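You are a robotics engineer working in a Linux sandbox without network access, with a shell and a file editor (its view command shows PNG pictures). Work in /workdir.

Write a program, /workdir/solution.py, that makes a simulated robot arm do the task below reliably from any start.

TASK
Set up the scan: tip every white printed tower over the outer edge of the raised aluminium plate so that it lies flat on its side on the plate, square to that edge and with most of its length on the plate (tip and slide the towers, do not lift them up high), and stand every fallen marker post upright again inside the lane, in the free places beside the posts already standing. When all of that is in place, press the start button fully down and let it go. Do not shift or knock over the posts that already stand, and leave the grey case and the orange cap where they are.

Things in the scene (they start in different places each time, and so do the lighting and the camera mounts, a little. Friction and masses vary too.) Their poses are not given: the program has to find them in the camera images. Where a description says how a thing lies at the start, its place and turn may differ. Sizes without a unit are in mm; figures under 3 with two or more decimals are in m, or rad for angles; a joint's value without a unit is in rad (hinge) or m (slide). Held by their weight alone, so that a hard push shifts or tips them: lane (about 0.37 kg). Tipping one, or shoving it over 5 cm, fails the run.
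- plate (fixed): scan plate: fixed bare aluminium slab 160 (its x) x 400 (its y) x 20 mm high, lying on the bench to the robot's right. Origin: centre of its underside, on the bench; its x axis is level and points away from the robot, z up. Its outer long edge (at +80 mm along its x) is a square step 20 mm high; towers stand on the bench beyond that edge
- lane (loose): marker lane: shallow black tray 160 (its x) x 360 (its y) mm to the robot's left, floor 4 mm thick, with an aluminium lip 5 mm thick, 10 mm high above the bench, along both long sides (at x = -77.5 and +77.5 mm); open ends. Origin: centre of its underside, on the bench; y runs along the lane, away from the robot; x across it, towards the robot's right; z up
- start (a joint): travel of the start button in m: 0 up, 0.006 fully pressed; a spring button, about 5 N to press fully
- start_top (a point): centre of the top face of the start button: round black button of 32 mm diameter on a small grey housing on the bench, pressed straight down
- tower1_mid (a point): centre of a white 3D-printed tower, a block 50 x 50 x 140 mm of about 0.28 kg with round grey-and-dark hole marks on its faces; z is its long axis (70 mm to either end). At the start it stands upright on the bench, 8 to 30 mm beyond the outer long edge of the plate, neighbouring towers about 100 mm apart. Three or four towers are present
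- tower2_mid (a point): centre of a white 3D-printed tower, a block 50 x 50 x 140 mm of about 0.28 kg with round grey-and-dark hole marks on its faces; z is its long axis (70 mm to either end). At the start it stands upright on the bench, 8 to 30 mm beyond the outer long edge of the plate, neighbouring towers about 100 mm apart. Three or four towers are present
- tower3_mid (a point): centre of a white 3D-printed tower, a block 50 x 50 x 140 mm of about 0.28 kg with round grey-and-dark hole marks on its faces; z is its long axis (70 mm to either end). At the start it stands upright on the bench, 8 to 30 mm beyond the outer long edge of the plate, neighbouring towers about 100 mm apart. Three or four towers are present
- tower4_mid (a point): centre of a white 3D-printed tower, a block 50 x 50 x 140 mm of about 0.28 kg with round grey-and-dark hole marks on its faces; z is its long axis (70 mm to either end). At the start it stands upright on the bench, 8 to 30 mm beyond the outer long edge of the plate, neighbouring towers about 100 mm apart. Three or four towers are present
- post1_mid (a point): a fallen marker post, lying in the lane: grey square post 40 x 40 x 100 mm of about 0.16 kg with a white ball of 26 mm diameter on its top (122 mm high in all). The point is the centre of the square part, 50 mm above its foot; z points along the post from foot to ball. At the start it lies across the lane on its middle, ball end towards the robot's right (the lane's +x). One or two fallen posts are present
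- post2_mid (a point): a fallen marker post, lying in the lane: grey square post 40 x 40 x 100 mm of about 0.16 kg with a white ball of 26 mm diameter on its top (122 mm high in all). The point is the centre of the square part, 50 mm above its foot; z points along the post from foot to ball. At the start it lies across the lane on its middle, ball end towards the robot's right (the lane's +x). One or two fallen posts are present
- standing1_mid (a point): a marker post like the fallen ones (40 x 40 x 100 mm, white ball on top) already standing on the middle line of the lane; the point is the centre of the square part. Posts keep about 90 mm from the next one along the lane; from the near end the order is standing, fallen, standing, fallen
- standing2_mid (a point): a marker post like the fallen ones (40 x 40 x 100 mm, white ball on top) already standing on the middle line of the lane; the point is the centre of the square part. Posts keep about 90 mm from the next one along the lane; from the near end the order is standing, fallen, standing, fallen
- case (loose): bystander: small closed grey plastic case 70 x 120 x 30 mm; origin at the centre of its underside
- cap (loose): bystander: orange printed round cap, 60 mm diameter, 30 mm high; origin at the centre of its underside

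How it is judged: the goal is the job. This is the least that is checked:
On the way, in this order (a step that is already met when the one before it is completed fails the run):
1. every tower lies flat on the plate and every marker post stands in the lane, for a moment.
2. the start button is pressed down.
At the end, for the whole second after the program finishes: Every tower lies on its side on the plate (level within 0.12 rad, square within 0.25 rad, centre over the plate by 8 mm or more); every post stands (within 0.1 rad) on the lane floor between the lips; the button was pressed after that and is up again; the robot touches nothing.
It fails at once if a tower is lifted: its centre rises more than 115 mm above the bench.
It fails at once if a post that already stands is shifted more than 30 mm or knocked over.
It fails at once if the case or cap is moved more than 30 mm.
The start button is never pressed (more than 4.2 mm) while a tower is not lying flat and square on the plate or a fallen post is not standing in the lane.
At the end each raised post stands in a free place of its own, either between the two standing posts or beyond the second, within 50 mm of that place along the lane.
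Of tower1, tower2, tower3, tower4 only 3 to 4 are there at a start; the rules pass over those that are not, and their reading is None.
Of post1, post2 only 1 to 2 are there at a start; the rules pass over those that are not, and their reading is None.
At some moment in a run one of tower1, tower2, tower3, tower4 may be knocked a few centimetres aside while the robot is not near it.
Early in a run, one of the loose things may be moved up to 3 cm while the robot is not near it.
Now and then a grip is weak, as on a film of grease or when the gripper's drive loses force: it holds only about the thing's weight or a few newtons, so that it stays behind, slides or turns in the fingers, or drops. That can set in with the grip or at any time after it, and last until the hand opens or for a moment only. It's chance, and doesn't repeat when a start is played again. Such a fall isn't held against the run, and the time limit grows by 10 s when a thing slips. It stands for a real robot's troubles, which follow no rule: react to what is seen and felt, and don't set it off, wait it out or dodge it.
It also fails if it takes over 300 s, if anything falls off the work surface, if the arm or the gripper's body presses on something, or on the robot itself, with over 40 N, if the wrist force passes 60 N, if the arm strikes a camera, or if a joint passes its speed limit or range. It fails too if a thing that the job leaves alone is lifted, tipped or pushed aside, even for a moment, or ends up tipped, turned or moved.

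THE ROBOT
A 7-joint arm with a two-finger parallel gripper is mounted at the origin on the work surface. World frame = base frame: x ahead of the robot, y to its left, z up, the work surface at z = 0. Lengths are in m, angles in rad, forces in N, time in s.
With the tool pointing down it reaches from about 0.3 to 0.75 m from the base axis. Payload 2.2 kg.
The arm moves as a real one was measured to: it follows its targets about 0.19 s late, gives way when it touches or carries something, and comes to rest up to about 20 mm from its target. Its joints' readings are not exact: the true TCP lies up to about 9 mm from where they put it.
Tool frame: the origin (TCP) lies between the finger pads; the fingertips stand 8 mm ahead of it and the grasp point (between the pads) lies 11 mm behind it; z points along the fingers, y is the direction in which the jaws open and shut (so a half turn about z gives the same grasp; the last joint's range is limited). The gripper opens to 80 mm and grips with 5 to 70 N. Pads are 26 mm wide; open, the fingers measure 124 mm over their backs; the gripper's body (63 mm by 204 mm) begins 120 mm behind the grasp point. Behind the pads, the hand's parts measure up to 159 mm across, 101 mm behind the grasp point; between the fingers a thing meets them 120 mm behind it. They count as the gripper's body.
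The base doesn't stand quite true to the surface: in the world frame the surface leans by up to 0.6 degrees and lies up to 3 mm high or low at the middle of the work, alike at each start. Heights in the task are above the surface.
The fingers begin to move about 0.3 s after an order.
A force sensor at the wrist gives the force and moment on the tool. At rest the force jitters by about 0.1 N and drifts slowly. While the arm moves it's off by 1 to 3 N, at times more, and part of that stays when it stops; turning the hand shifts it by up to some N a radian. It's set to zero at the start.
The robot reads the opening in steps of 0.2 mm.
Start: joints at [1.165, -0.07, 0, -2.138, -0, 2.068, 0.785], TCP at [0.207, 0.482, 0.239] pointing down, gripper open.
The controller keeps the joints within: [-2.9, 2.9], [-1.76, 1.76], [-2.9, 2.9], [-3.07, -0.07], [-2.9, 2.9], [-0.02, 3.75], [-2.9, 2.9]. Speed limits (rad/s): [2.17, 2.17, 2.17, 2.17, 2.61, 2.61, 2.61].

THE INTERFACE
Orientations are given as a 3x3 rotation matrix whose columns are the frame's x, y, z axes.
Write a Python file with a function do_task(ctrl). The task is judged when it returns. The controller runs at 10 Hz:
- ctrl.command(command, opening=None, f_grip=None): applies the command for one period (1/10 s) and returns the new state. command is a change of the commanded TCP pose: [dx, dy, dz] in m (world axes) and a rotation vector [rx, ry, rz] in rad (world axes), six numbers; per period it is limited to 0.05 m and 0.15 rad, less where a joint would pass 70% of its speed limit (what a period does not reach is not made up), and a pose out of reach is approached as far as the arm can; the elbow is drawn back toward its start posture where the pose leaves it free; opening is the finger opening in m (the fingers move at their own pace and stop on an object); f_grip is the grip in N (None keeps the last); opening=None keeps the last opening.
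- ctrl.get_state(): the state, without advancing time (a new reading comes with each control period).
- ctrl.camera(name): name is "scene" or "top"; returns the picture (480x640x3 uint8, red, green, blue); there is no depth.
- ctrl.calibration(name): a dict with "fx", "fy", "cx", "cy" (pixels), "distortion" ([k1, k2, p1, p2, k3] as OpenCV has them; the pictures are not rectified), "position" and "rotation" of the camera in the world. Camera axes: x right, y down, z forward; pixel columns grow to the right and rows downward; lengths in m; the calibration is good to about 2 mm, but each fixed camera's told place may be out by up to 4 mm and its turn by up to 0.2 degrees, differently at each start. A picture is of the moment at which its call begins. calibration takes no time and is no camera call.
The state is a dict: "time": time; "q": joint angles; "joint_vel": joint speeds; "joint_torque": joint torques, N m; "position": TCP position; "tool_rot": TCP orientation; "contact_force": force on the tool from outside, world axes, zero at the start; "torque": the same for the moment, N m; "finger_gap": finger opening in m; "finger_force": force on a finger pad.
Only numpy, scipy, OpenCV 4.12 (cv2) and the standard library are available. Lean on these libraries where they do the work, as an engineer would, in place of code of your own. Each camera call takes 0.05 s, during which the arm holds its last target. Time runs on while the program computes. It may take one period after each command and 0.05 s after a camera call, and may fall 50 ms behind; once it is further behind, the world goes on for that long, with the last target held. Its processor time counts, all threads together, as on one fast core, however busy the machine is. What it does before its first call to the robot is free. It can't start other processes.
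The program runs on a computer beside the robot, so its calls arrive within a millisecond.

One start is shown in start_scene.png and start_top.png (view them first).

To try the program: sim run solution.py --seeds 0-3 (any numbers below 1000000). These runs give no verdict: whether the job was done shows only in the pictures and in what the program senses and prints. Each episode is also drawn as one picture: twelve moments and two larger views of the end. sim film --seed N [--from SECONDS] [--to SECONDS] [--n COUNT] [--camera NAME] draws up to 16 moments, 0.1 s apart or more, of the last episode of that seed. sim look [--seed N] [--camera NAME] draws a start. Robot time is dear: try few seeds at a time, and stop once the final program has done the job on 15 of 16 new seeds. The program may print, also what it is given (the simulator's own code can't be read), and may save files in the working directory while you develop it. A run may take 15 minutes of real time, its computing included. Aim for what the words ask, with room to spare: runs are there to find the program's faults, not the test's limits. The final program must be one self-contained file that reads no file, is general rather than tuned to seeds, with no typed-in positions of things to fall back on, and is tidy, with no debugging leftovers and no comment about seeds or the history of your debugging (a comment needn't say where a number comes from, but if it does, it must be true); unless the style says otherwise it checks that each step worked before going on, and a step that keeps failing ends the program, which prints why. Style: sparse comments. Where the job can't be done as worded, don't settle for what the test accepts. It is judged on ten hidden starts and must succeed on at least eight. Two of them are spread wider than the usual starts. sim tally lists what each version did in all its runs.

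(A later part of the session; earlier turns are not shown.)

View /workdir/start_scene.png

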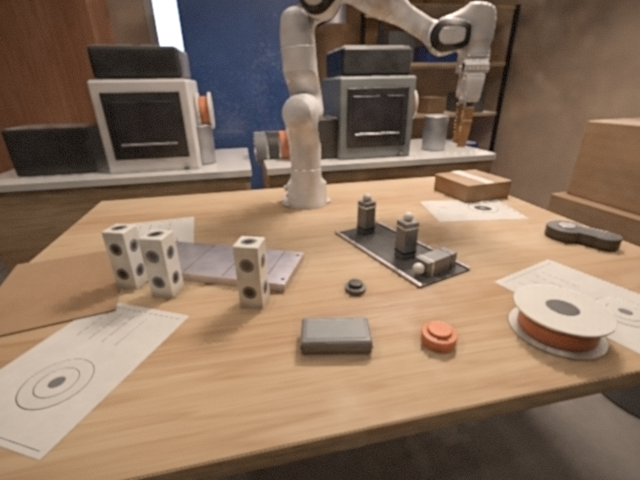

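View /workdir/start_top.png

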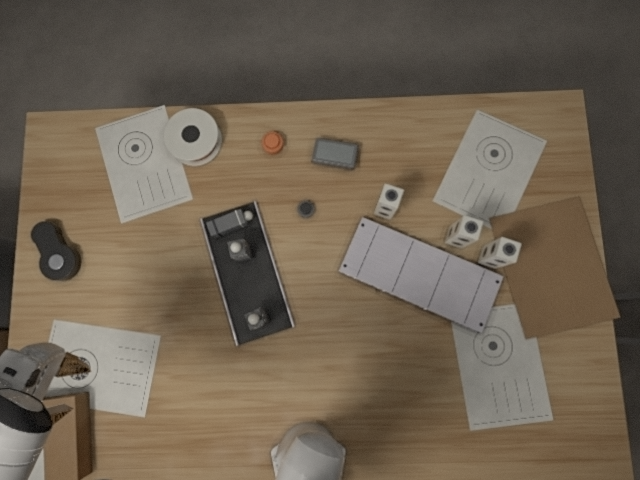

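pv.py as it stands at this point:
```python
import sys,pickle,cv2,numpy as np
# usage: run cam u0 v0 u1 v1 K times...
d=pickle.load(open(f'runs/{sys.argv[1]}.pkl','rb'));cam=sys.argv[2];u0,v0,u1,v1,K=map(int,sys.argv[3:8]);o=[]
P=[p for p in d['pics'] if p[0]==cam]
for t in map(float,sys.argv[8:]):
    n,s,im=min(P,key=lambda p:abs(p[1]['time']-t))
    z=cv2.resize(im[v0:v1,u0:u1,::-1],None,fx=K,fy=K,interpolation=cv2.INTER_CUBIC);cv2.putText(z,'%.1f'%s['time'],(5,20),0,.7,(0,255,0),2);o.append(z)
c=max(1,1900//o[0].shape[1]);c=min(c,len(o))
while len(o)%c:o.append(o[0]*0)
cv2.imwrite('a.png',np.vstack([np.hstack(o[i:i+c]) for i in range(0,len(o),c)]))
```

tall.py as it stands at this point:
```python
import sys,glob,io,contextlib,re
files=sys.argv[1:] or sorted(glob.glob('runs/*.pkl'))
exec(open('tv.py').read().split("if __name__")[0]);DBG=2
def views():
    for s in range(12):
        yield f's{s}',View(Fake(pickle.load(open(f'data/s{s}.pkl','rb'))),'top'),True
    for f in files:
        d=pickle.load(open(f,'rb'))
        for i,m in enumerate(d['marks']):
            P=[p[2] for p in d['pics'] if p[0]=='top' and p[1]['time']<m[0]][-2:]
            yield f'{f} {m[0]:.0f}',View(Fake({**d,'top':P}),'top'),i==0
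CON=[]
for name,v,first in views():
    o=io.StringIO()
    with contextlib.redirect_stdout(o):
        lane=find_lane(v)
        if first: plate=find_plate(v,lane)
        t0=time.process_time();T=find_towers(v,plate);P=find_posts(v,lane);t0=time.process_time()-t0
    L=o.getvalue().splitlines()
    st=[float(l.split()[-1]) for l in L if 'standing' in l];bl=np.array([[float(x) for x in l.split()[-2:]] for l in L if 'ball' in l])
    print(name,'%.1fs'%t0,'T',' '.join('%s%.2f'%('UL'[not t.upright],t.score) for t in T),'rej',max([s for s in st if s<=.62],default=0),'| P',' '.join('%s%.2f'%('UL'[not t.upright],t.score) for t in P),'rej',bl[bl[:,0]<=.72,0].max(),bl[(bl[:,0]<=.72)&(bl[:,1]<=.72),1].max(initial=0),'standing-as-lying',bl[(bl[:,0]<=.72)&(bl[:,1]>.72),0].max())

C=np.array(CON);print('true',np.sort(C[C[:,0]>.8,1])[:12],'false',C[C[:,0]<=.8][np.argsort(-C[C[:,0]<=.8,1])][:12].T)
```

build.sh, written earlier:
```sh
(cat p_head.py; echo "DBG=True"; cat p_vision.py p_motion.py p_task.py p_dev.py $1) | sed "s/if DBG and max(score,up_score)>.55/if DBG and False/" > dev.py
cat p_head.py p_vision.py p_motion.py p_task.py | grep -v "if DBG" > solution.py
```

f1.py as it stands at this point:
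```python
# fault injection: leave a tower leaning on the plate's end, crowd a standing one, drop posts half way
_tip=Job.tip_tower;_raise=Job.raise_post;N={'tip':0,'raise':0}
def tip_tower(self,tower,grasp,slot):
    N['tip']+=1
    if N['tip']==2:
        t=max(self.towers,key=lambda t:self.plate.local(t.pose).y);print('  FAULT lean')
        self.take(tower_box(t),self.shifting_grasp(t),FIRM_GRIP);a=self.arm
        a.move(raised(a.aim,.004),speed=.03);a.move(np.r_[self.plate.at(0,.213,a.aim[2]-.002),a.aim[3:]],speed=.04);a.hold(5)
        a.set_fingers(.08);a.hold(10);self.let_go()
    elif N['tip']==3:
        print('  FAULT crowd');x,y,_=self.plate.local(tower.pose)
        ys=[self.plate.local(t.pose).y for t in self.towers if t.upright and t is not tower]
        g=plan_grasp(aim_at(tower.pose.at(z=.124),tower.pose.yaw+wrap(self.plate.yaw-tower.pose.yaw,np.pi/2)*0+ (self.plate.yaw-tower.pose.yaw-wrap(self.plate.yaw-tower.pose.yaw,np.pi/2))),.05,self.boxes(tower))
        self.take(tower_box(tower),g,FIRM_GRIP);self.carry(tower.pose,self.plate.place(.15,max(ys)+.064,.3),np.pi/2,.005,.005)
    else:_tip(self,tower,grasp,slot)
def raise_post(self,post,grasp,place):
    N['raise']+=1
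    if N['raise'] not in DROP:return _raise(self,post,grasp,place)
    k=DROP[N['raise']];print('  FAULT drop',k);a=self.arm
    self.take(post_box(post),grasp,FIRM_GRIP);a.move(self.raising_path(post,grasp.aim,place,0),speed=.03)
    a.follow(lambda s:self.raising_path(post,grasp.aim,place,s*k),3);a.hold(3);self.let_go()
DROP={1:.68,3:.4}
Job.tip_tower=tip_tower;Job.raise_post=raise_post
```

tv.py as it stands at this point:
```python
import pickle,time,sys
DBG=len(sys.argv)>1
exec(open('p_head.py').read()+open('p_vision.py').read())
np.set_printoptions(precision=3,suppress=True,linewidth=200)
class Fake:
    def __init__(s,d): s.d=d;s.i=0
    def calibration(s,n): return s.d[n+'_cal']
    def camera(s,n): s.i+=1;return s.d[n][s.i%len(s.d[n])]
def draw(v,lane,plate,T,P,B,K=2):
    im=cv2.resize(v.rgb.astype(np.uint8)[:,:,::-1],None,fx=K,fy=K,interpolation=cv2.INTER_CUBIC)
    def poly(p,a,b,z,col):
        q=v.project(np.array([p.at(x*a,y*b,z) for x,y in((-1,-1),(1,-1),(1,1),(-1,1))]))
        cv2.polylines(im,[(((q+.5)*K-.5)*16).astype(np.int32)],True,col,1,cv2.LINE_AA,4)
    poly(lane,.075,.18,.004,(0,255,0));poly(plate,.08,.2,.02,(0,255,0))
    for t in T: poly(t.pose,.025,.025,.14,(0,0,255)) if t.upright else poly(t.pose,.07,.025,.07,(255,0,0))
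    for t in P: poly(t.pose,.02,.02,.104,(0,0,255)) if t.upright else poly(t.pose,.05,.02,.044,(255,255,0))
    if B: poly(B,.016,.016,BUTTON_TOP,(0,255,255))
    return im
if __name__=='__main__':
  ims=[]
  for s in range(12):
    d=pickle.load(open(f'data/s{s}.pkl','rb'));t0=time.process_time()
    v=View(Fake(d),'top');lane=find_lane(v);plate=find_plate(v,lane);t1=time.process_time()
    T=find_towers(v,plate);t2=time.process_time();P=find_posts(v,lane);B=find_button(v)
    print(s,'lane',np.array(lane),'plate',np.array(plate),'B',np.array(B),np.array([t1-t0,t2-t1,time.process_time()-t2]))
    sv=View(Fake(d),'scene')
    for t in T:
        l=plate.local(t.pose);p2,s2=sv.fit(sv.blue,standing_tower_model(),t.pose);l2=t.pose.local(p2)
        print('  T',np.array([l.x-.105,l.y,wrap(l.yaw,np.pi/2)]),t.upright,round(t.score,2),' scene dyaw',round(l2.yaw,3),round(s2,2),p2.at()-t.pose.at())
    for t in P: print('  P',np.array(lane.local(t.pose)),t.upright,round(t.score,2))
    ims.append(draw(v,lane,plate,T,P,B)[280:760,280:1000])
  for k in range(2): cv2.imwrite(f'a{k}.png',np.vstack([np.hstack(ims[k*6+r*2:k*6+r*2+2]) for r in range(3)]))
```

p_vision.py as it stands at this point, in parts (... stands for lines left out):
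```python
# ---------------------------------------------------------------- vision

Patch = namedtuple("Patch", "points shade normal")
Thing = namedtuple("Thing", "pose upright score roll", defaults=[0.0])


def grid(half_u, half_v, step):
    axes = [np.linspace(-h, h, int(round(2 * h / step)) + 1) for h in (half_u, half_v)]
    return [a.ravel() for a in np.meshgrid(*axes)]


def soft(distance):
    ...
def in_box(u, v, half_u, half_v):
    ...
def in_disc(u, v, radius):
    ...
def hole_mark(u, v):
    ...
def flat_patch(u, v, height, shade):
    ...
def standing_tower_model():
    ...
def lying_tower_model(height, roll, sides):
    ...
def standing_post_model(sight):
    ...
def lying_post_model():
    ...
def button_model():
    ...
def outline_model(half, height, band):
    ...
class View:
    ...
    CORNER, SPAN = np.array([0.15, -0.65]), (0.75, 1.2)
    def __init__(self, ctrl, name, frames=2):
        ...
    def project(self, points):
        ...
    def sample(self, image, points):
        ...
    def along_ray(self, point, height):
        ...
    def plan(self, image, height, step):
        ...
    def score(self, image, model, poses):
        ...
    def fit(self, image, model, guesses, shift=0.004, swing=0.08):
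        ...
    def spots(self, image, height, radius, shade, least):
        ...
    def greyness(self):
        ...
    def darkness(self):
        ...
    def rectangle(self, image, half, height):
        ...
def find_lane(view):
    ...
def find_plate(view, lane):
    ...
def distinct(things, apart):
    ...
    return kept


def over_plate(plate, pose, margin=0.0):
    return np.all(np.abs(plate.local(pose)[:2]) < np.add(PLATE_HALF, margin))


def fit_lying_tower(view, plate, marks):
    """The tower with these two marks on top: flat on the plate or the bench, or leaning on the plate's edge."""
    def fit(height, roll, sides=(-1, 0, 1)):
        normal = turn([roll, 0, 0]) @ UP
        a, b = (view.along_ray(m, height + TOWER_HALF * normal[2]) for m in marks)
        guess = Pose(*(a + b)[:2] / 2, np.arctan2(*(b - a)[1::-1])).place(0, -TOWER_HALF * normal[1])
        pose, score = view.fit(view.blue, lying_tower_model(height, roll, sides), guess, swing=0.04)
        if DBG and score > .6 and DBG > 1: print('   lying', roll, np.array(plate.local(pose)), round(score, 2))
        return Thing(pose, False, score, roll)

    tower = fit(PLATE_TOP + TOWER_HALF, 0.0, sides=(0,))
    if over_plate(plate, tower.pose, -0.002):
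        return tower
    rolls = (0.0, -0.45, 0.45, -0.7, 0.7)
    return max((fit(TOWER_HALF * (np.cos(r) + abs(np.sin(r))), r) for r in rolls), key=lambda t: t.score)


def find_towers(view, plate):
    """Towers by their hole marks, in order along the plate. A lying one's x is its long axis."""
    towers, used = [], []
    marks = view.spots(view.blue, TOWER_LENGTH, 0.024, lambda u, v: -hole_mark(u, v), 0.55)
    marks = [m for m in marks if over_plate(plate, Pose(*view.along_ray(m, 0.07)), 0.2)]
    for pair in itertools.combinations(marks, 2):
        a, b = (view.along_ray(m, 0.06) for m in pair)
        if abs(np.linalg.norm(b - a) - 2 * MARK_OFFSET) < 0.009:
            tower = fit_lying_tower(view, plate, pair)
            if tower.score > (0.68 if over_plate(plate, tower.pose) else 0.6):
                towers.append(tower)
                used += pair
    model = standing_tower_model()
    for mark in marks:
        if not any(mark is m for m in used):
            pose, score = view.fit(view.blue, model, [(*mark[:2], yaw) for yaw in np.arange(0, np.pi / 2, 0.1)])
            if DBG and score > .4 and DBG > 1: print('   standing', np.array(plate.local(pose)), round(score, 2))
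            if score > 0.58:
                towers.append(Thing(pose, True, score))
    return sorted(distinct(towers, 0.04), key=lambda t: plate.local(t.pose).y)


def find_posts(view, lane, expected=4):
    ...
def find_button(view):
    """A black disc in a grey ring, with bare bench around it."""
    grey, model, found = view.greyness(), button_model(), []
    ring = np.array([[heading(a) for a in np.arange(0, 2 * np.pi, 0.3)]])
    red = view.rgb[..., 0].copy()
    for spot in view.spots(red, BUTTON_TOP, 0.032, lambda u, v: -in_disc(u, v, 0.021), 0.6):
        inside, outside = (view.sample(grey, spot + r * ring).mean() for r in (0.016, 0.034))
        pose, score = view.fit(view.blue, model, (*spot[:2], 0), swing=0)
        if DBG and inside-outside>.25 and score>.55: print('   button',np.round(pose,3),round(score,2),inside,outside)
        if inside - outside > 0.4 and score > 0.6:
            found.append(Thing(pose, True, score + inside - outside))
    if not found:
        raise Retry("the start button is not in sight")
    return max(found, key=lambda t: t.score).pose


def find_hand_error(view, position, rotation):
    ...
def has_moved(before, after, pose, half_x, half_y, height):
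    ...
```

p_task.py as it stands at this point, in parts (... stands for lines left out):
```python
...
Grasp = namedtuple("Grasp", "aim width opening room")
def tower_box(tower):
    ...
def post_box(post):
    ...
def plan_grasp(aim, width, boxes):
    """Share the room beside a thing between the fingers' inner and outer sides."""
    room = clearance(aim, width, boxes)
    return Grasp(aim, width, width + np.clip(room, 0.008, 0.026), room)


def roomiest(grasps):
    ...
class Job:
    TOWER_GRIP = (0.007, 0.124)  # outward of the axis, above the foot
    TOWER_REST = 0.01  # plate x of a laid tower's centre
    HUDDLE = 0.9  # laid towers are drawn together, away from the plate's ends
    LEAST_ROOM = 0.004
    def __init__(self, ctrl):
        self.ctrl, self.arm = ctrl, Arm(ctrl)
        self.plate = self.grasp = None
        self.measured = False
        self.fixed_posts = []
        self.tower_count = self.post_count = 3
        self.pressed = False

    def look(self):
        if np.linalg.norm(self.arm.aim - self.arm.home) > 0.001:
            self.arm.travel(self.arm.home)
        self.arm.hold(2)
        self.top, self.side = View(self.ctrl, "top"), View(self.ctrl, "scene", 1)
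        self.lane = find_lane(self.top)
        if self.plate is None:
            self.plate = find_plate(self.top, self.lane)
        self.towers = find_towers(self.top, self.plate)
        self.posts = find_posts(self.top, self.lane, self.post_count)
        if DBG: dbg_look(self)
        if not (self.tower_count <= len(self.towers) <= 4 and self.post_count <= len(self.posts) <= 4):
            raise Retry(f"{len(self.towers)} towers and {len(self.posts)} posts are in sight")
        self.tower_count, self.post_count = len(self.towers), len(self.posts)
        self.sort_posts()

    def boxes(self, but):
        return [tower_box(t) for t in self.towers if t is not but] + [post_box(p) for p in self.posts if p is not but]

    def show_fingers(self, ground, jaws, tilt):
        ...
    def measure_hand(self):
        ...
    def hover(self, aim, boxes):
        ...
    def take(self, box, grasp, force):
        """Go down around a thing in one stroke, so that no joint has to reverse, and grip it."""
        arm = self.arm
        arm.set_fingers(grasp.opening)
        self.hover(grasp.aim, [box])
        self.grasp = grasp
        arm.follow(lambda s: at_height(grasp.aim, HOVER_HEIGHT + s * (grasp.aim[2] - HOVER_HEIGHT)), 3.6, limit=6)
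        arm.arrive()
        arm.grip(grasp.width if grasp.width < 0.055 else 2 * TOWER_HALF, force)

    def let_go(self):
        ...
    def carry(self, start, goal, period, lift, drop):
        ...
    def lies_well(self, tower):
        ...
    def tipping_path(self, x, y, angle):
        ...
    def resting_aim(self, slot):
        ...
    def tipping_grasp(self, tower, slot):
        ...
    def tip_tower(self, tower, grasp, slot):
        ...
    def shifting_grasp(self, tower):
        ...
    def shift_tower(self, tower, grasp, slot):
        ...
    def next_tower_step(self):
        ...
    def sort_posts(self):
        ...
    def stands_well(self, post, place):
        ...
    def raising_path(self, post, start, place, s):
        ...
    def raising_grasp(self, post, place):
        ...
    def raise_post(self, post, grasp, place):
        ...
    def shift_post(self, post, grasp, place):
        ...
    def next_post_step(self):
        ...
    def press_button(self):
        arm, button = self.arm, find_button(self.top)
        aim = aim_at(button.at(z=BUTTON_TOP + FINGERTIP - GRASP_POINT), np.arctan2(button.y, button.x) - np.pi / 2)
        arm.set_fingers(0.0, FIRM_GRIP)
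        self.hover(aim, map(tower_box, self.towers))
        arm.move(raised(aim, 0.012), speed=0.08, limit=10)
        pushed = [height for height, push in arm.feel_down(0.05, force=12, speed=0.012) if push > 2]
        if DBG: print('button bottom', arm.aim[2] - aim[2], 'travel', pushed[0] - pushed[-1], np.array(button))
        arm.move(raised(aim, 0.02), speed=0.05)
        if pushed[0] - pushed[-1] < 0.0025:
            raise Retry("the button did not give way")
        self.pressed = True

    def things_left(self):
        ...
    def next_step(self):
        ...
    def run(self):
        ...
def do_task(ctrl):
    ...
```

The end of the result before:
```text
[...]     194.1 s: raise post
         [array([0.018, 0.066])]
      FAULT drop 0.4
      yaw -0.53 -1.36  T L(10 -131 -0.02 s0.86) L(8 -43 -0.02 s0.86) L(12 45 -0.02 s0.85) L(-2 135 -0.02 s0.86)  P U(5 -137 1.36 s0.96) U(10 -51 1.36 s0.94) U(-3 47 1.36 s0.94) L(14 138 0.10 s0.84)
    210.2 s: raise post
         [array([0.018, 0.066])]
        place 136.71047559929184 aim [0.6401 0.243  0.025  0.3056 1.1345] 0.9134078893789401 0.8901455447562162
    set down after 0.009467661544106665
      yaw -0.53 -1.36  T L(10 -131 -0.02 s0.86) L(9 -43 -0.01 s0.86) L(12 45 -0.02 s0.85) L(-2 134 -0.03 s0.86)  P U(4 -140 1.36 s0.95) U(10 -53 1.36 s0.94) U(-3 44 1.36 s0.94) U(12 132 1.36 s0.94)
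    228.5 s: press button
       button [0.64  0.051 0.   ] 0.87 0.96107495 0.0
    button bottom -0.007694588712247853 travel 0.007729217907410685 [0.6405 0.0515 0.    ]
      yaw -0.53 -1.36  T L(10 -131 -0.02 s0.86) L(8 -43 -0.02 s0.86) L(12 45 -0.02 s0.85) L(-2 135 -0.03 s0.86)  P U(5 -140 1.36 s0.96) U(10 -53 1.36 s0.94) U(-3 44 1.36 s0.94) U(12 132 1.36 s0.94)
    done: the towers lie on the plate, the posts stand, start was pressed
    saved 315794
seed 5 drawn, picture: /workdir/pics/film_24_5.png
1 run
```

```bash
cd /workdir; cat > f2.py <<'E'
_next=Job.next_step;N={'n':0}
def lean(self,y,yaw):
    t=[t for t in self.towers if not t.upright][0];print('  FAULT lean',y)
    self.take(tower_box(t),self.shifting_grasp(t),FIRM_GRIP);a=self.arm
    a.move(raised(a.aim,.004),speed=.03);a.move(np.r_[self.plate.at(0,y,a.aim[2]-.002),a.aim[3]+yaw,0],speed=.04);a.hold(5)
    a.set_fingers(.08);a.hold(10);self.grasp=None;a.move(raised(a.aim,.05))
PLAN=[(.219,0),(.212,.25)]
def next_step(self):
    L=[t for t in self.towers if not t.upright]
    if not L:return _next(self)
    if not self.lies_well(L[0]):
        g=self.shifting_grasp(L[0]);return self.shift_tower,L[0],g,.15
    if not PLAN:return None
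    return (lean,self,*PLAN.pop(0))
Job.next_step=next_step
E
sh build.sh f2.py; sed -i 's/^DBG=True/DBG=2/' dev.py; sim run dev.py --seeds 6 2>&1 | grep -v "moved \[0 0\] 0.[89]\|^ *\[\]$\|  ball\|  standing"
```

```text
seed 6: ran (2.07 s, 0.42 s of it while the program computed)
  peaks (forces smoothed over 0.04 s; joint_speed as a share of its limit): {'wrist_N': 0.04, 'joint_speed': 0.0}
  printed:
    Traceback (most recent call last):
      File "/workdir/dev.py", line 921, in do_task
        try: _do(REC)
             ~~~^^^^^
      File "/workdir/dev.py", line 895, in do_task
        Job(ctrl).run()
        ~~~~~~~~~~~~~^^
      File "/workdir/dev.py", line 875, in run
        self.look()
        ~~~~~~~~~^^
      File "/workdir/dev.py", line 607, in look
        self.posts = find_posts(self.top, self.lane, self.post_count)
                     ~~~~~~~~~~^^^^^^^^^^^^^^^^^^^^^^^^^^^^^^^^^^^^^^
      File "/workdir/dev.py", line 331, in find_posts
        if DBG and DBG > 1 and score > .6: CON.append((score, contrast))
                                           ^^^
    NameError: name 'CON' is not defined
    
    saved 343846
seed 6 drawn, picture: /workdir/pics/film_25_6.png
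1 run
```

```bash
cd /workdir; sed -i '/CON.append/d' p_vision.py; sed -i '/^C=np.array(CON)/d' tall.py; sh build.sh f2.py; wc -l solution.py; sed -i 's/^DBG=True/DBG=2/' dev.py; sim run dev.py --seeds 6 2>&1 | grep -v "moved \[0 0\] 0.[89]\|^ *\[\]$\|  ball\|  standing"
```

```text
883 solution.py
seed 6: ran (57.04 s, 6.49 s of it while the program computed)
  peaks (forces smoothed over 0.04 s; joint_speed as a share of its limit): {'wrist_N': 7.91, 'joint_speed': 0.71}
  printed:
      yaw -0.50 -1.28  T U(116 -145 0.05 s0.74) U(116 -52 -0.02 s0.75) U(126 48 -0.01 s0.81) U(128 152 0.14 s0.83)  P U(-9 -139 1.28 s0.94) L(4 -52 -0.04 s0.92) U(-3 46 1.28 s0.98) L(-5 139 0.12 s0.86)
      1.2 s: measure hand
       hand [-10  -8] 7.530722
       hand [1 4] 8.562367
    hand error [ 0.0069 -0.0003  0.0032] 0.0071805574544302276 -0.010043029064245798
      yaw -0.50 -1.28  T U(116 -145 0.05 s0.74) U(116 -52 -0.02 s0.75) U(126 48 -0.01 s0.82) U(128 152 0.14 s0.83)  P U(-9 -139 1.28 s0.95) L(4 -52 -0.04 s0.92) U(-3 47 1.28 s0.98) L(-5 139 0.12 s0.85)
     16.1 s: tip tower
         [array([0.032, 0.076])]
       lying 0.0 [ 0.0059  0.1376 -0.0105] 0.88
      yaw -0.50 -1.27  T U(105 -100 -0.02 s0.70) U(117 -46 -0.03 s0.70) U(126 48 -0.01 s0.82) L(6 138 -0.01 s0.88)  P U(-9 -139 1.27 s0.95) L(4 -52 -0.04 s0.92) U(-3 47 1.27 s0.98) L(-5 139 0.12 s0.85)
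     34.9 s: lean
      FAULT lean 0.219
      yaw -0.50 -1.28  T U(105 -99 -0.01 s0.70) U(117 -46 -0.03 s0.70) U(126 48 -0.01 s0.82)  P U(-9 -139 1.28 s0.95) L(4 -52 -0.04 s0.92) U(-3 46 1.28 s0.98) L(-5 139 0.12 s0.86)
      setback: 3 towers and 4 posts are in sight
      yaw -0.50 -1.27  T U(105 -99 -0.01 s0.69) U(117 -46 -0.03 s0.70) U(126 48 -0.01 s0.82)  P U(-9 -139 1.27 s0.95) L(4 -52 -0.04 s0.92) U(-3 47 1.27 s0.98) L(-5 139 0.12 s0.86)
      setback: 3 towers and 4 posts are in sight
      yaw -0.50 -1.27  T U(105 -100 -0.02 s0.69) U(117 -46 -0.03 s0.70) U(126 48 -0.01 s0.82)  P U(-9 -139 1.27 s0.95) L(4 -52 -0.04 s0.92) U(-3 47 1.27 s0.98) L(-5 139 0.12 s0.86)
      setback: 3 towers and 4 posts are in sight
      yaw -0.50 -1.27  T U(105 -99 -0.01 s0.69) U(117 -46 -0.03 s0.70) U(126 48 -0.01 s0.82)  P U(-9 -139 1.27 s0.95) L(4 -52 -0.04 s0.92) U(-3 47 1.27 s0.98) L(-5 139 0.12 s0.86)
      setback: 3 towers and 4 posts are in sight
      yaw -0.50 -1.28  T U(105 -99 -0.01 s0.70) U(117 -46 -0.03 s0.70) U(126 48 -0.01 s0.82)  P U(-9 -140 1.28 s0.95) L(4 -53 -0.04 s0.92) U(-3 45 1.28 s0.98) L(-5 138 0.12 s0.86)
      setback: 3 towers and 4 posts are in sight
      yaw -0.50 -1.27  T U(105 -99 -0.01 s0.70) U(117 -46 -0.03 s0.70) U(126 48 -0.01 s0.82)  P U(-9 -139 1.27 s0.95) L(4 -52 -0.04 s0.92) U(-4 47 1.27 s0.98) L(-5 139 0.12 s0.86)
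      setback: 3 towers and 4 posts are in sight
    gave up: six tries brought no progress: 3 towers and 4 posts are in sight
    saved 343846
seed 6 drawn, picture: /workdir/pics/film_26_6.png
1 run
```

```bash
cd /workdir; python3 pv.py 343846 top 260 140 490 300 4 34 52; cp a.png b.png; python3 pv.py 343846 scene 120 200 390 330 3 34 52
```

View /workdir/b.png

View /workdir/a.png

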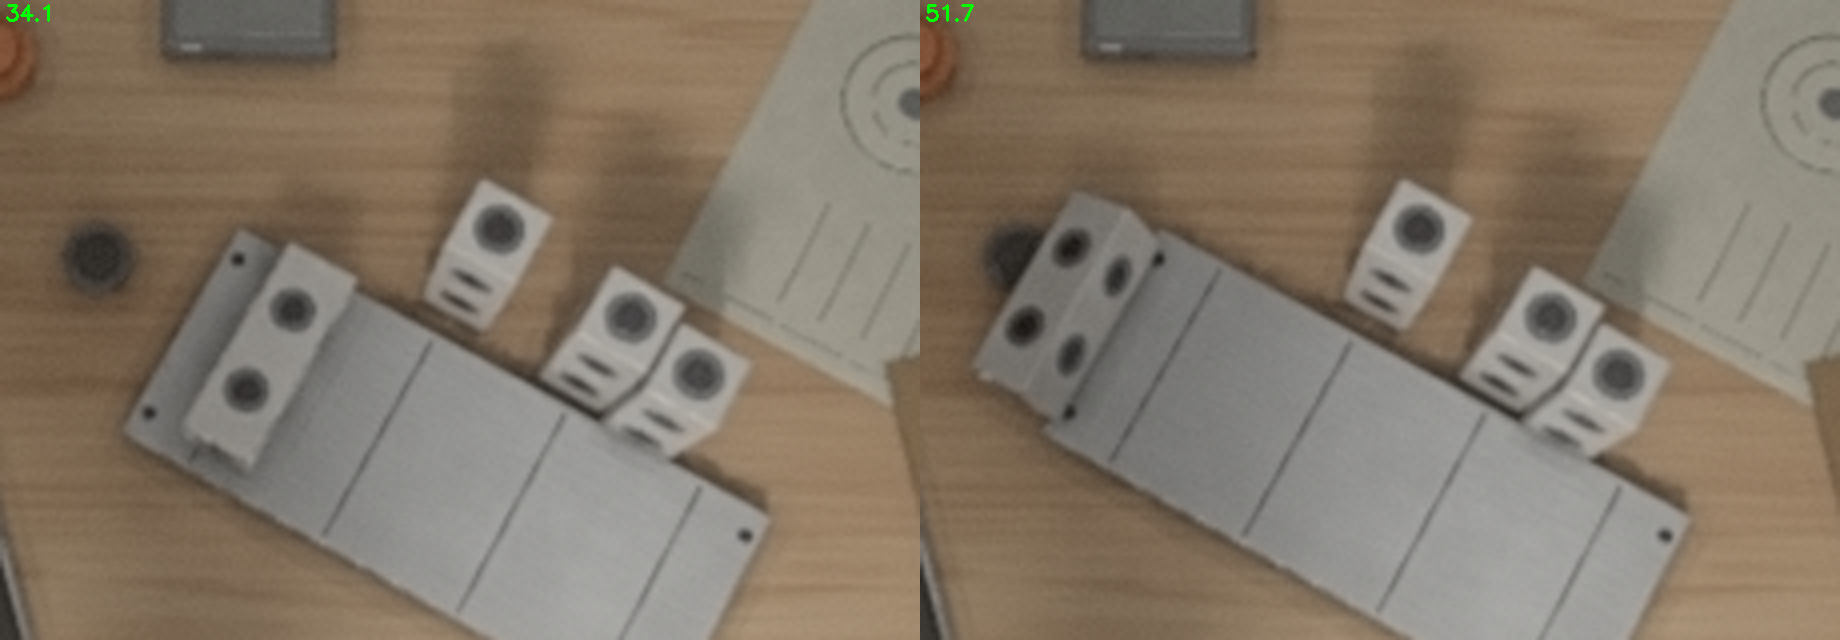

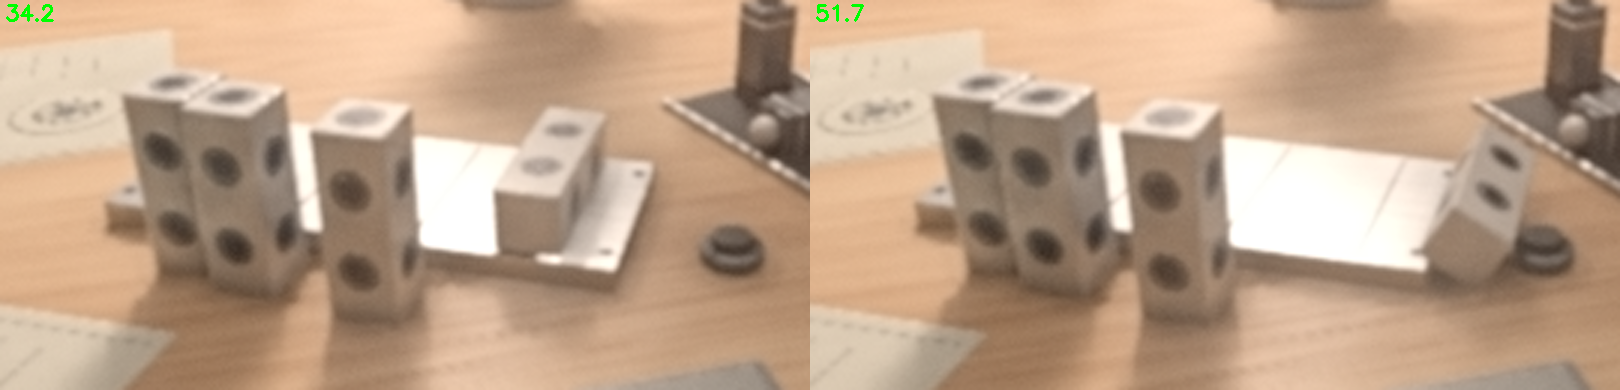

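```bash
cd /workdir; cat > t3.py <<'E'
exec(open('tv.py').read().split("if __name__")[0]);DBG=2
d=pickle.load(open('runs/343846.pkl','rb'));m=d['marks'][-1];plate=Pose(*m[2])
v=View(Fake({**d,'top':[p[2] for p in d['pics'] if p[0]=='top'][-2:]}),'top')
for thr in (.55,.4):
  marks = v.spots(v.blue, TOWER_LENGTH, 0.024, lambda u, v: -hole_mark(u, v), thr)
  print(thr,[np.array(plate.local(Pose(*v.along_ray(k,.06))))[:2] for k in marks if over_plate(plate, Pose(*v.along_ray(k, 0.07)), 0.2)])
print(find_towers(v,plate))
for r in np.arange(-.8,.81,.1):
    h=.025*(np.cos(r)+abs(np.sin(r)));p,s=v.fit(v.blue,lying_tower_model(h,r,(-1,0,1)),[plate.place(x,y) for x in np.arange(-.02,.02,.004) for y in np.arange(.21,.25,.004)]);print(round(r,1),np.array(plate.local(p)),s)
E
python3 t3.py
```

```text
0.55 [array([ 0.128, -0.109]), array([0.153, 0.048]), array([ 0.142, -0.053]), array([0.262, 0.244]), array([-0.032,  0.197]), array([0.233, 0.21 ]), array([0.012, 0.272]), array([0.23 , 0.303]), array([-0.182,  0.089]), array([0.081, 0.373]), array([0.22, 0.32]), array([0.162, 0.259]), array([-0.032,  0.237]), array([-0.097, -0.361])]
0.4 [array([ 0.128, -0.109]), array([0.153, 0.048]), array([ 0.142, -0.053]), array([0.262, 0.244]), array([-0.032,  0.197]), array([0.233, 0.21 ]), array([0.012, 0.272]), array([0.23 , 0.303]), array([-0.182,  0.089]), array([0.081, 0.373]), array([0.22, 0.32]), array([0.162, 0.259]), array([-0.032,  0.237]), array([-0.097, -0.361]), array([ 0.168, -0.094]), array([0.027, 0.196]), array([-0.243, -0.209]), array([0.03 , 0.238]), array([0.171, 0.397]), array([0.234, 0.081]), array([0.181, 0.225]), array([-0.039,  0.311]), array([ 0.079, -0.14 ]), array([0.174, 0.317]), array([-0.081,  0.214]), array([-0.136,  0.294]), array([-0.173, -0.116]), array([0.081, 0.078]), array([ 0.08 , -0.054]), array([-0.235,  0.199]), array([-0.174, -0.275]), array([0.114, 0.394]), array([-0.175,  0.258]), array([ 0.198, -0.229]), array([-0.237,  0.364]), array([-0.219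,  0.297]), array([ 0.115, -0.219]), array([-0.034, -0.242]), array([0.258, 0.098]), array([ 0.205, -0.027]), array([-0.242,  0.037]), array([0.081, 0.2  ]), array([-0.014, -0.271]), array([-0.052, -0.208]), array([ 0.085, -0.17 ]), array([-0.111,  0.374]), array([ 0.123, -0.012]), array([-0.246,  0.245]), array([ 0.153, -0.154]), array([0.081, 0.045]), array([ 0.214, -0.043]), array([ 0.239, -0.008]), array([ 0.084, -0.008]), array([0.087, 0.255]), array([-0.145,  0.109]), array([-0.194, -0.179]), array([-0.042,  0.397]), array([-0.189, -0.08 ]), array([-0.096,  0.147]), array([-0.204,  0.135])]
   standing [ 0.105 -0.099  1.562] 0.7
   standing [0.126 0.048 1.562] 0.82
   standing [ 0.117 -0.046  1.542] 0.7
   standing [-0.043  0.188  1.492] 0.42
   standing [-0.043  0.223  1.692] 0.42
[Thing(pose=Pose(x=np.float64(0.54852), y=np.float64(-0.34552000000000005), yaw=np.float64(1.06)), upright=True, score=0.6952725953877242, roll=0.0), Thing(pose=Pose(x=np.float64(0.584), y=np.float64(-0.30452), yaw=np.float64(1.04)), upright=True, score=0.7025928225928458, roll=0.0), Thing(pose=Pose(x=np.float64(0.63748), y=np.float64(-0.22700000000000004), yaw=np.float64(1.06)), upright=True, score=0.8169514653243234, roll=0.0)]
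-0.8 [0.    0.223 0.   ] 0.7214220863484275
-0.7 [0.    0.224 0.   ] 0.7570577365943374
-0.6 [0.001 0.226 0.   ] 0.7642139749689473
-0.5 [0.001 0.227 0.   ] 0.7638730924618689
-0.4 [0.001 0.228 0.   ] 0.7617199582281833
-0.3 [0.001 0.229 0.   ] 0.7348429552505767
-0.2 [0.002 0.231 0.01 ] 0.6895935932046139
-0.1 [0.002 0.233 0.   ] 0.6447583436448961
-0.0 [0.002 0.237 0.   ] 0.6153185254854943
0.1 [0.002 0.239 0.01 ] 0.6090242315882036
0.2 [ 0.001  0.242 -0.01 ] 0.5907797283475887
0.3 [ 0.001  0.244 -0.01 ] 0.5453730011555198
0.4 [0.001 0.246 0.   ] 0.5066684399943968
0.5 [ 0.     0.216 -0.01 ] 0.5455054659446413
0.6 [ 0.     0.219 -0.01 ] 0.6052786328355486
0.7 [ 0.     0.222 -0.01 ] 0.6713650674092124
0.8 [0.    0.224 0.   ] 0.737274281033705
```

```bash
cd /workdir; python3 - <<'E'
s=open('p_vision.py').read()
a=s.index("    marks = view.spots(view.blue, TOWER_LENGTH");b=s.index("    for pair in itertools")
s=s[:a]+'''    marks = find_marks(view, plate)
'''+s[b:]
s=s.replace("def fit_lying_tower(",'''def find_marks(view, plate):
    """Dark spots on white near the plate."""
    grey, marks = view.greyness(), []
    for spot in view.spots(view.blue, TOWER_LENGTH, 0.019, lambda u, v: -hole_mark(u, v), 0.45):
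        centre, around = (np.median(view.sample(view.blue, spot + r * RING)) for r in (0.004, 0.019))
        near = over_plate(plate, Pose(*view.along_ray(spot, 0.07)), 0.2)
        if near and centre < 0.85 * around and np.median(view.sample(grey, spot + 0.019 * RING)) > 0.6:
            marks.append(spot)
    return marks


def fit_lying_tower(''')
s=s.replace("    ring = np.array([[heading(a) for a in np.arange(0, 2 * np.pi, 0.3)]])\n","").replace("r * ring)","r * RING)")
s=s.replace('defaults=[0.0])\n','defaults=[0.0])\nRING = np.array([[heading(angle) for angle in np.arange(0, 2 * np.pi, 0.3)]])\n')
s=s.replace("(0.0, -0.45, 0.45, -0.7, 0.7)","(0.0, -0.48, 0.48, -0.7, 0.7)")
open('p_vision.py','w').write(s)
s=open('p_task.py').read()
s=s.replace("width + np.clip(room, 0.008, 0.026)","min(width + np.clip(room, 0.008, 0.026), 0.08)")
s=s.replace("""            self.plate = find_plate(self.top, self.lane)
""","""            self.plate, self.button = find_plate(self.top, self.lane), find_button(self.top)
""").replace("self.plate = self.grasp = None","self.plate = self.button = self.grasp = None")
s=s.replace("""        return [tower_box(t) for t in self.towers if t is not but] + [post_box(p) for p in self.posts if p is not but]
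""","""        boxes = [tower_box(t) for t in self.towers if t is not but] + [post_box(p) for p in self.posts if p is not but]
        return boxes + [(self.button, 0.02, 0.02, BUTTON_TOP + 0.01)]
""").replace("arm, button = self.arm, find_button(self.top)","arm, button = self.arm, self.button")
s=s.replace("arm.grip(grasp.width if grasp.width < 0.055 else 2 * TOWER_HALF, force)","arm.grip(min(grasp.width, 2 * TOWER_HALF), force)")
open('p_task.py','w').write(s)
E
python3 t3.py | tail -30 | head -13 | cut -c1-200; python3 tall.py | cut -c1-100 | awk 'NR%3==1'; sh build.sh f2.py; sim run dev.py --seeds 6 2>&1 | grep -v "moved \[0 0\] 0.[89]\|^ *\[\]$\|  ball\|  standing"
```

```text
0.55 [array([ 0.128, -0.109]), array([0.153, 0.048]), array([ 0.142, -0.053]), array([0.262, 0.244]), array([-0.032,  0.197]), array([0.233, 0.21 ]), array([0.012, 0.272]), array([0.23 , 0.303]), arra
0.4 [array([ 0.128, -0.109]), array([0.153, 0.048]), array([ 0.142, -0.053]), array([0.262, 0.244]), array([-0.032,  0.197]), array([0.233, 0.21 ]), array([0.012, 0.272]), array([0.23 , 0.303]), array
   lying 0.0 [-0.001  0.234  3.136] 0.61
   lying 0.0 [ 0.002  0.237 -3.137] 0.62
   lying 0.48 [0.001 0.227 3.141] 0.76
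   lying 0.7 [0.001 0.224 3.136] 0.76
   lying 0.7 [ 0.001  0.222 -0.005] 0.67
   standing [0.126 0.048 1.562] 0.82
   standing [ 0.117 -0.046  1.542] 0.7
   standing [ 0.105 -0.099  1.562] 0.7
[Thing(pose=Pose(x=np.float64(0.54852), y=np.float64(-0.34552000000000005), yaw=np.float64(1.06)), upright=True, score=0.6952725953877242, roll=0.0), Thing(pose=Pose(x=np.float64(0.584), y=np.float64(
-0.8 [0.    0.223 0.   ] 0.7214220863484275
-0.7 [0.    0.224 0.   ] 0.7570577365943374
s0 1.0s T U0.79 U0.79 U0.78 U0.80 rej 0.42 | P U0.97 U0.93 L0.91 rej 0.67 0.7 standing-as-lying 0.6
s3 0.7s T U0.75 U0.81 L0.61 U0.90 rej 0 | P U0.91 L0.91 U0.90 L0.79 rej 0.68 0.69 standing-as-lying 
s6 0.9s T U0.74 U0.75 U0.82 U0.83 rej 0 | P U0.94 L0.92 U0.98 L0.86 rej 0.65 0.7 standing-as-lying 0
s9 1.2s T U0.80 U0.79 U0.79 U0.81 rej 0 | P U0.94 L0.92 U0.91 L0.88 rej 0.69 0.69 standing-as-lying 
runs/306891.pkl 1 1.1s T U0.82 U0.82 U0.80 rej 0.4 | P U0.95 L0.94 U0.96 L0.91 rej 0.67 0.64 standin
runs/306891.pkl 50 0.8s T U0.82 L0.91 L0.84 rej 0.4 | P U0.96 L0.94 U0.97 L0.92 rej 0.65 0.64 standi
runs/306891.pkl 93 0.8s T L0.84 L0.90 L0.86 rej 0.41 | P U0.95 U0.96 U0.97 L0.92 rej 0.62 0.63 stand
runs/314957.pkl 1 1.0s T U0.80 U0.78 U0.79 U0.81 rej 0 | P U0.94 L0.92 U0.91 L0.88 rej 0.69 0.69 sta
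runs/314957.pkl 51 1.0s T U0.75 L0.83 U0.81 L0.83 rej 0 | P U0.92 L0.92 U0.90 L0.88 rej 0.71 0.68 st
runs/314957.pkl 106 0.9s T L0.84 L0.82 L0.83 L0.82 rej 0 | P U0.92 L0.92 U0.90 L0.88 rej 0.71 0.68 s
runs/314957.pkl 149 0.7s T L0.84 L0.82 L0.83 L0.82 rej 0 | P U0.92 U0.92 U0.90 U0.92 rej 0.55 0.66 s
runs/315794.pkl 16 1.1s T U0.80 U0.80 U0.83 L0.61 rej 0 | P U0.95 L0.92 U0.94 L0.91 rej 0.68 0.68 st
runs/315794.pkl 68 1.1s T U0.80 U0.79 U0.80 L0.76 rej 0 | P U0.96 L0.92 U0.94 L0.91 rej 0.67 0.68 st
runs/315794.pkl 122 1.0s T L0.86 U0.81 U0.82 L0.86 rej 0.41 | P U0.96 L0.92 U0.93 L0.91 rej 0.67 0.6
runs/315794.pkl 175 1.0s T L0.86 L0.86 L0.85 L0.86 rej 0 | P U0.96 L0.81 U0.94 L0.91 rej 0.64 0.67 s
runs/315794.pkl 228 0.7s T L0.86 L0.86 L0.85 L0.86 rej 0 | P U0.95 U0.94 U0.94 U0.94 rej 0.6 0.65 st
runs/316571.pkl 13 1.0s T U0.74 U0.82 U0.83 L0.60 rej 0 | P U0.90 L0.84 U0.88 L0.79 rej 0.67 0.67 st
runs/316571.pkl 65 0.8s T U0.78 L0.87 L0.88 L0.87 rej 0 | P U0.90 L0.84 U0.88 L0.80 rej 0.67 0.65 st
runs/316571.pkl 106 0.8s T L0.85 L0.87 L0.88 L0.86 rej 0 | P U0.90 U0.90 U0.88 L0.80 rej 0.66 0.65 s
runs/316571.pkl 125 0.8s T L0.86 L0.87 L0.88 L0.87 rej 0 | P U0.90 U0.91 U0.88 U0.85 rej 0.55 0.65 s
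runs/329835.pkl 13 0.8s T U0.74 U0.81 L0.61 U0.90 rej 0 | P U0.91 L0.91 U0.90 L0.79 rej 0.68 0.7 sta
runs/329835.pkl 64 0.8s T U0.74 L0.85 L0.86 L0.73 rej 0 | P U0.91 L0.91 U0.90 L0.79 rej 0.68 0.71 st
runs/329835.pkl 104 0.6s T L0.86 L0.85 L0.83 L0.85 rej 0 | P U0.91 L0.91 U0.90 L0.79 rej 0.68 0.69 s
runs/329835.pkl 151 0.5s T L0.85 L0.85 L0.83 L0.85 rej 0 | P U0.91 U0.91 U0.91 U0.88 rej 0.53 0.71 s
runs/343846.pkl 35 1.1s T U0.70 U0.70 U0.82 L0.88 rej 0 | P U0.95 L0.92 U0.98 L0.85 rej 0.65 0.66 st
runs/343846.pkl 53 1.2s T U0.69 U0.70 U0.82 L0.76 rej 0 | P U0.95 L0.92 U0.98 L0.86 rej 0.65 0.67 st
runs/343846.pkl 56 1.1s T U0.70 U0.70 U0.82 L0.76 rej 0 | P U0.95 L0.92 U0.98 L0.86 rej 0.65 0.67 st
seed 6: ran (132.5 s, 8.7 s of it while the program computed)
  peaks (forces smoothed over 0.04 s; joint_speed as a share of its limit): {'wrist_N': 6.95, 'joint_speed': 0.71}
  printed:
       button [0.649 0.025 0.   ] 0.9 0.913061 0.0
      yaw -0.50 -1.28  T U(116 -145 0.05 s0.74) U(116 -52 -0.02 s0.75) U(126 48 -0.01 s0.81) U(128 152 0.14 s0.83)  P U(-9 -139 1.28 s0.94) L(4 -52 -0.04 s0.92) U(-3 46 1.28 s0.98) L(-5 139 0.12 s0.86)
      1.4 s: measure hand
       hand [-10  -9] 7.439481
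       hand [1 4] 8.588987
    hand error [0.0071 0.0001 0.0032] 0.0070888316251343265 -0.010795868089523966
      yaw -0.50 -1.28  T U(116 -145 0.05 s0.74) U(116 -52 -0.02 s0.75) U(126 48 -0.01 s0.82) U(128 152 0.14 s0.83)  P U(-9 -139 1.28 s0.95) L(4 -52 -0.05 s0.92) U(-3 47 1.28 s0.98) L(-5 139 0.12 s0.85)
     16.5 s: tip tower
         [array([0.032, 0.076])]
      yaw -0.50 -1.27  T U(105 -99 -0.01 s0.70) U(117 -46 -0.03 s0.70) U(126 48 -0.01 s0.82) L(5 137 -0.01 s0.88)  P U(-9 -139 1.27 s0.95) L(4 -52 -0.04 s0.92) U(-3 47 1.27 s0.98) L(-5 139 0.12 s0.85)
     35.5 s: lean
      FAULT lean 0.219
      yaw -0.50 -1.27  T U(105 -99 -0.01 s0.69) U(117 -46 -0.03 s0.70) U(126 48 -0.01 s0.82) Lr0.48(1 227 -0.00 s0.77)  P U(-9 -139 1.27 s0.95) L(4 -52 -0.04 s0.92) U(-3 47 1.27 s0.98) L(-5 139 0.12 s0.86)
     51.2 s: shift tower
         [array([0.028, 0.08 ])]
      setback: the fingers closed to 59 mm instead of 50 mm
      yaw -0.50 -1.27  T U(105 -99 -0.01 s0.69) U(117 -46 -0.03 s0.70) U(126 48 -0.01 s0.82) Lr0.48(1 229 -0.01 s0.77)  P U(-9 -139 1.27 s0.95) L(4 -52 -0.04 s0.92) U(-3 47 1.27 s0.98) L(-5 139 0.12 s0.86)
     64.3 s: shift tower
         [array([0.027, 0.08 ])]
      setback: the fingers closed to 59 mm instead of 50 mm
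      yaw -0.50 -1.28  T U(105 -100 -0.02 s0.70) U(117 -46 -0.03 s0.70) U(126 48 -0.01 s0.82) Lr0.48(1 230 -0.02 s0.78)  P U(-9 -139 1.28 s0.95) L(4 -52 -0.04 s0.92) U(-3 46 1.28 s0.98) L(-5 138 0.12 s0.86)
     77.5 s: shift tower
         [array([0.026, 0.08 ])]
      yaw -0.50 -1.28  T U(105 -99 -0.01 s0.70) U(117 -46 -0.03 s0.70) U(126 48 -0.01 s0.82) L(-1 122 -0.03 s0.87)  P U(-8 -139 1.28 s0.95) L(4 -52 -0.04 s0.92) U(-3 47 1.28 s0.98) L(-5 139 0.12 s0.86)
     96.2 s: lean
      FAULT lean 0.212
      yaw -0.50 -1.28  T U(105 -100 -0.02 s0.70) U(117 -46 -0.03 s0.70) U(126 48 -0.01 s0.82) Lr-0.48(-7 234 -0.04 s0.75)  P U(-9 -139 1.28 s0.95) L(4 -52 -0.04 s0.92) U(-3 46 1.28 s0.98) L(-5 139 0.12 s0.86)
    112.2 s: shift tower
         [array([0.032, 0.08 ])]
      yaw -0.50 -1.28  T U(105 -99 -0.01 s0.69) U(117 -46 -0.03 s0.70) U(126 48 -0.01 s0.82) L(-1 126 -0.01 s0.88)  P U(-8 -139 1.28 s0.95) L(4 -52 -0.04 s0.92) U(-3 47 1.28 s0.98) L(-5 139 0.12 s0.85)
    done: the towers lie on the plate, the posts stand, start was pressed
    saved 343846
seed 6 drawn, picture: /workdir/pics/film_27_6.png
1 run
```

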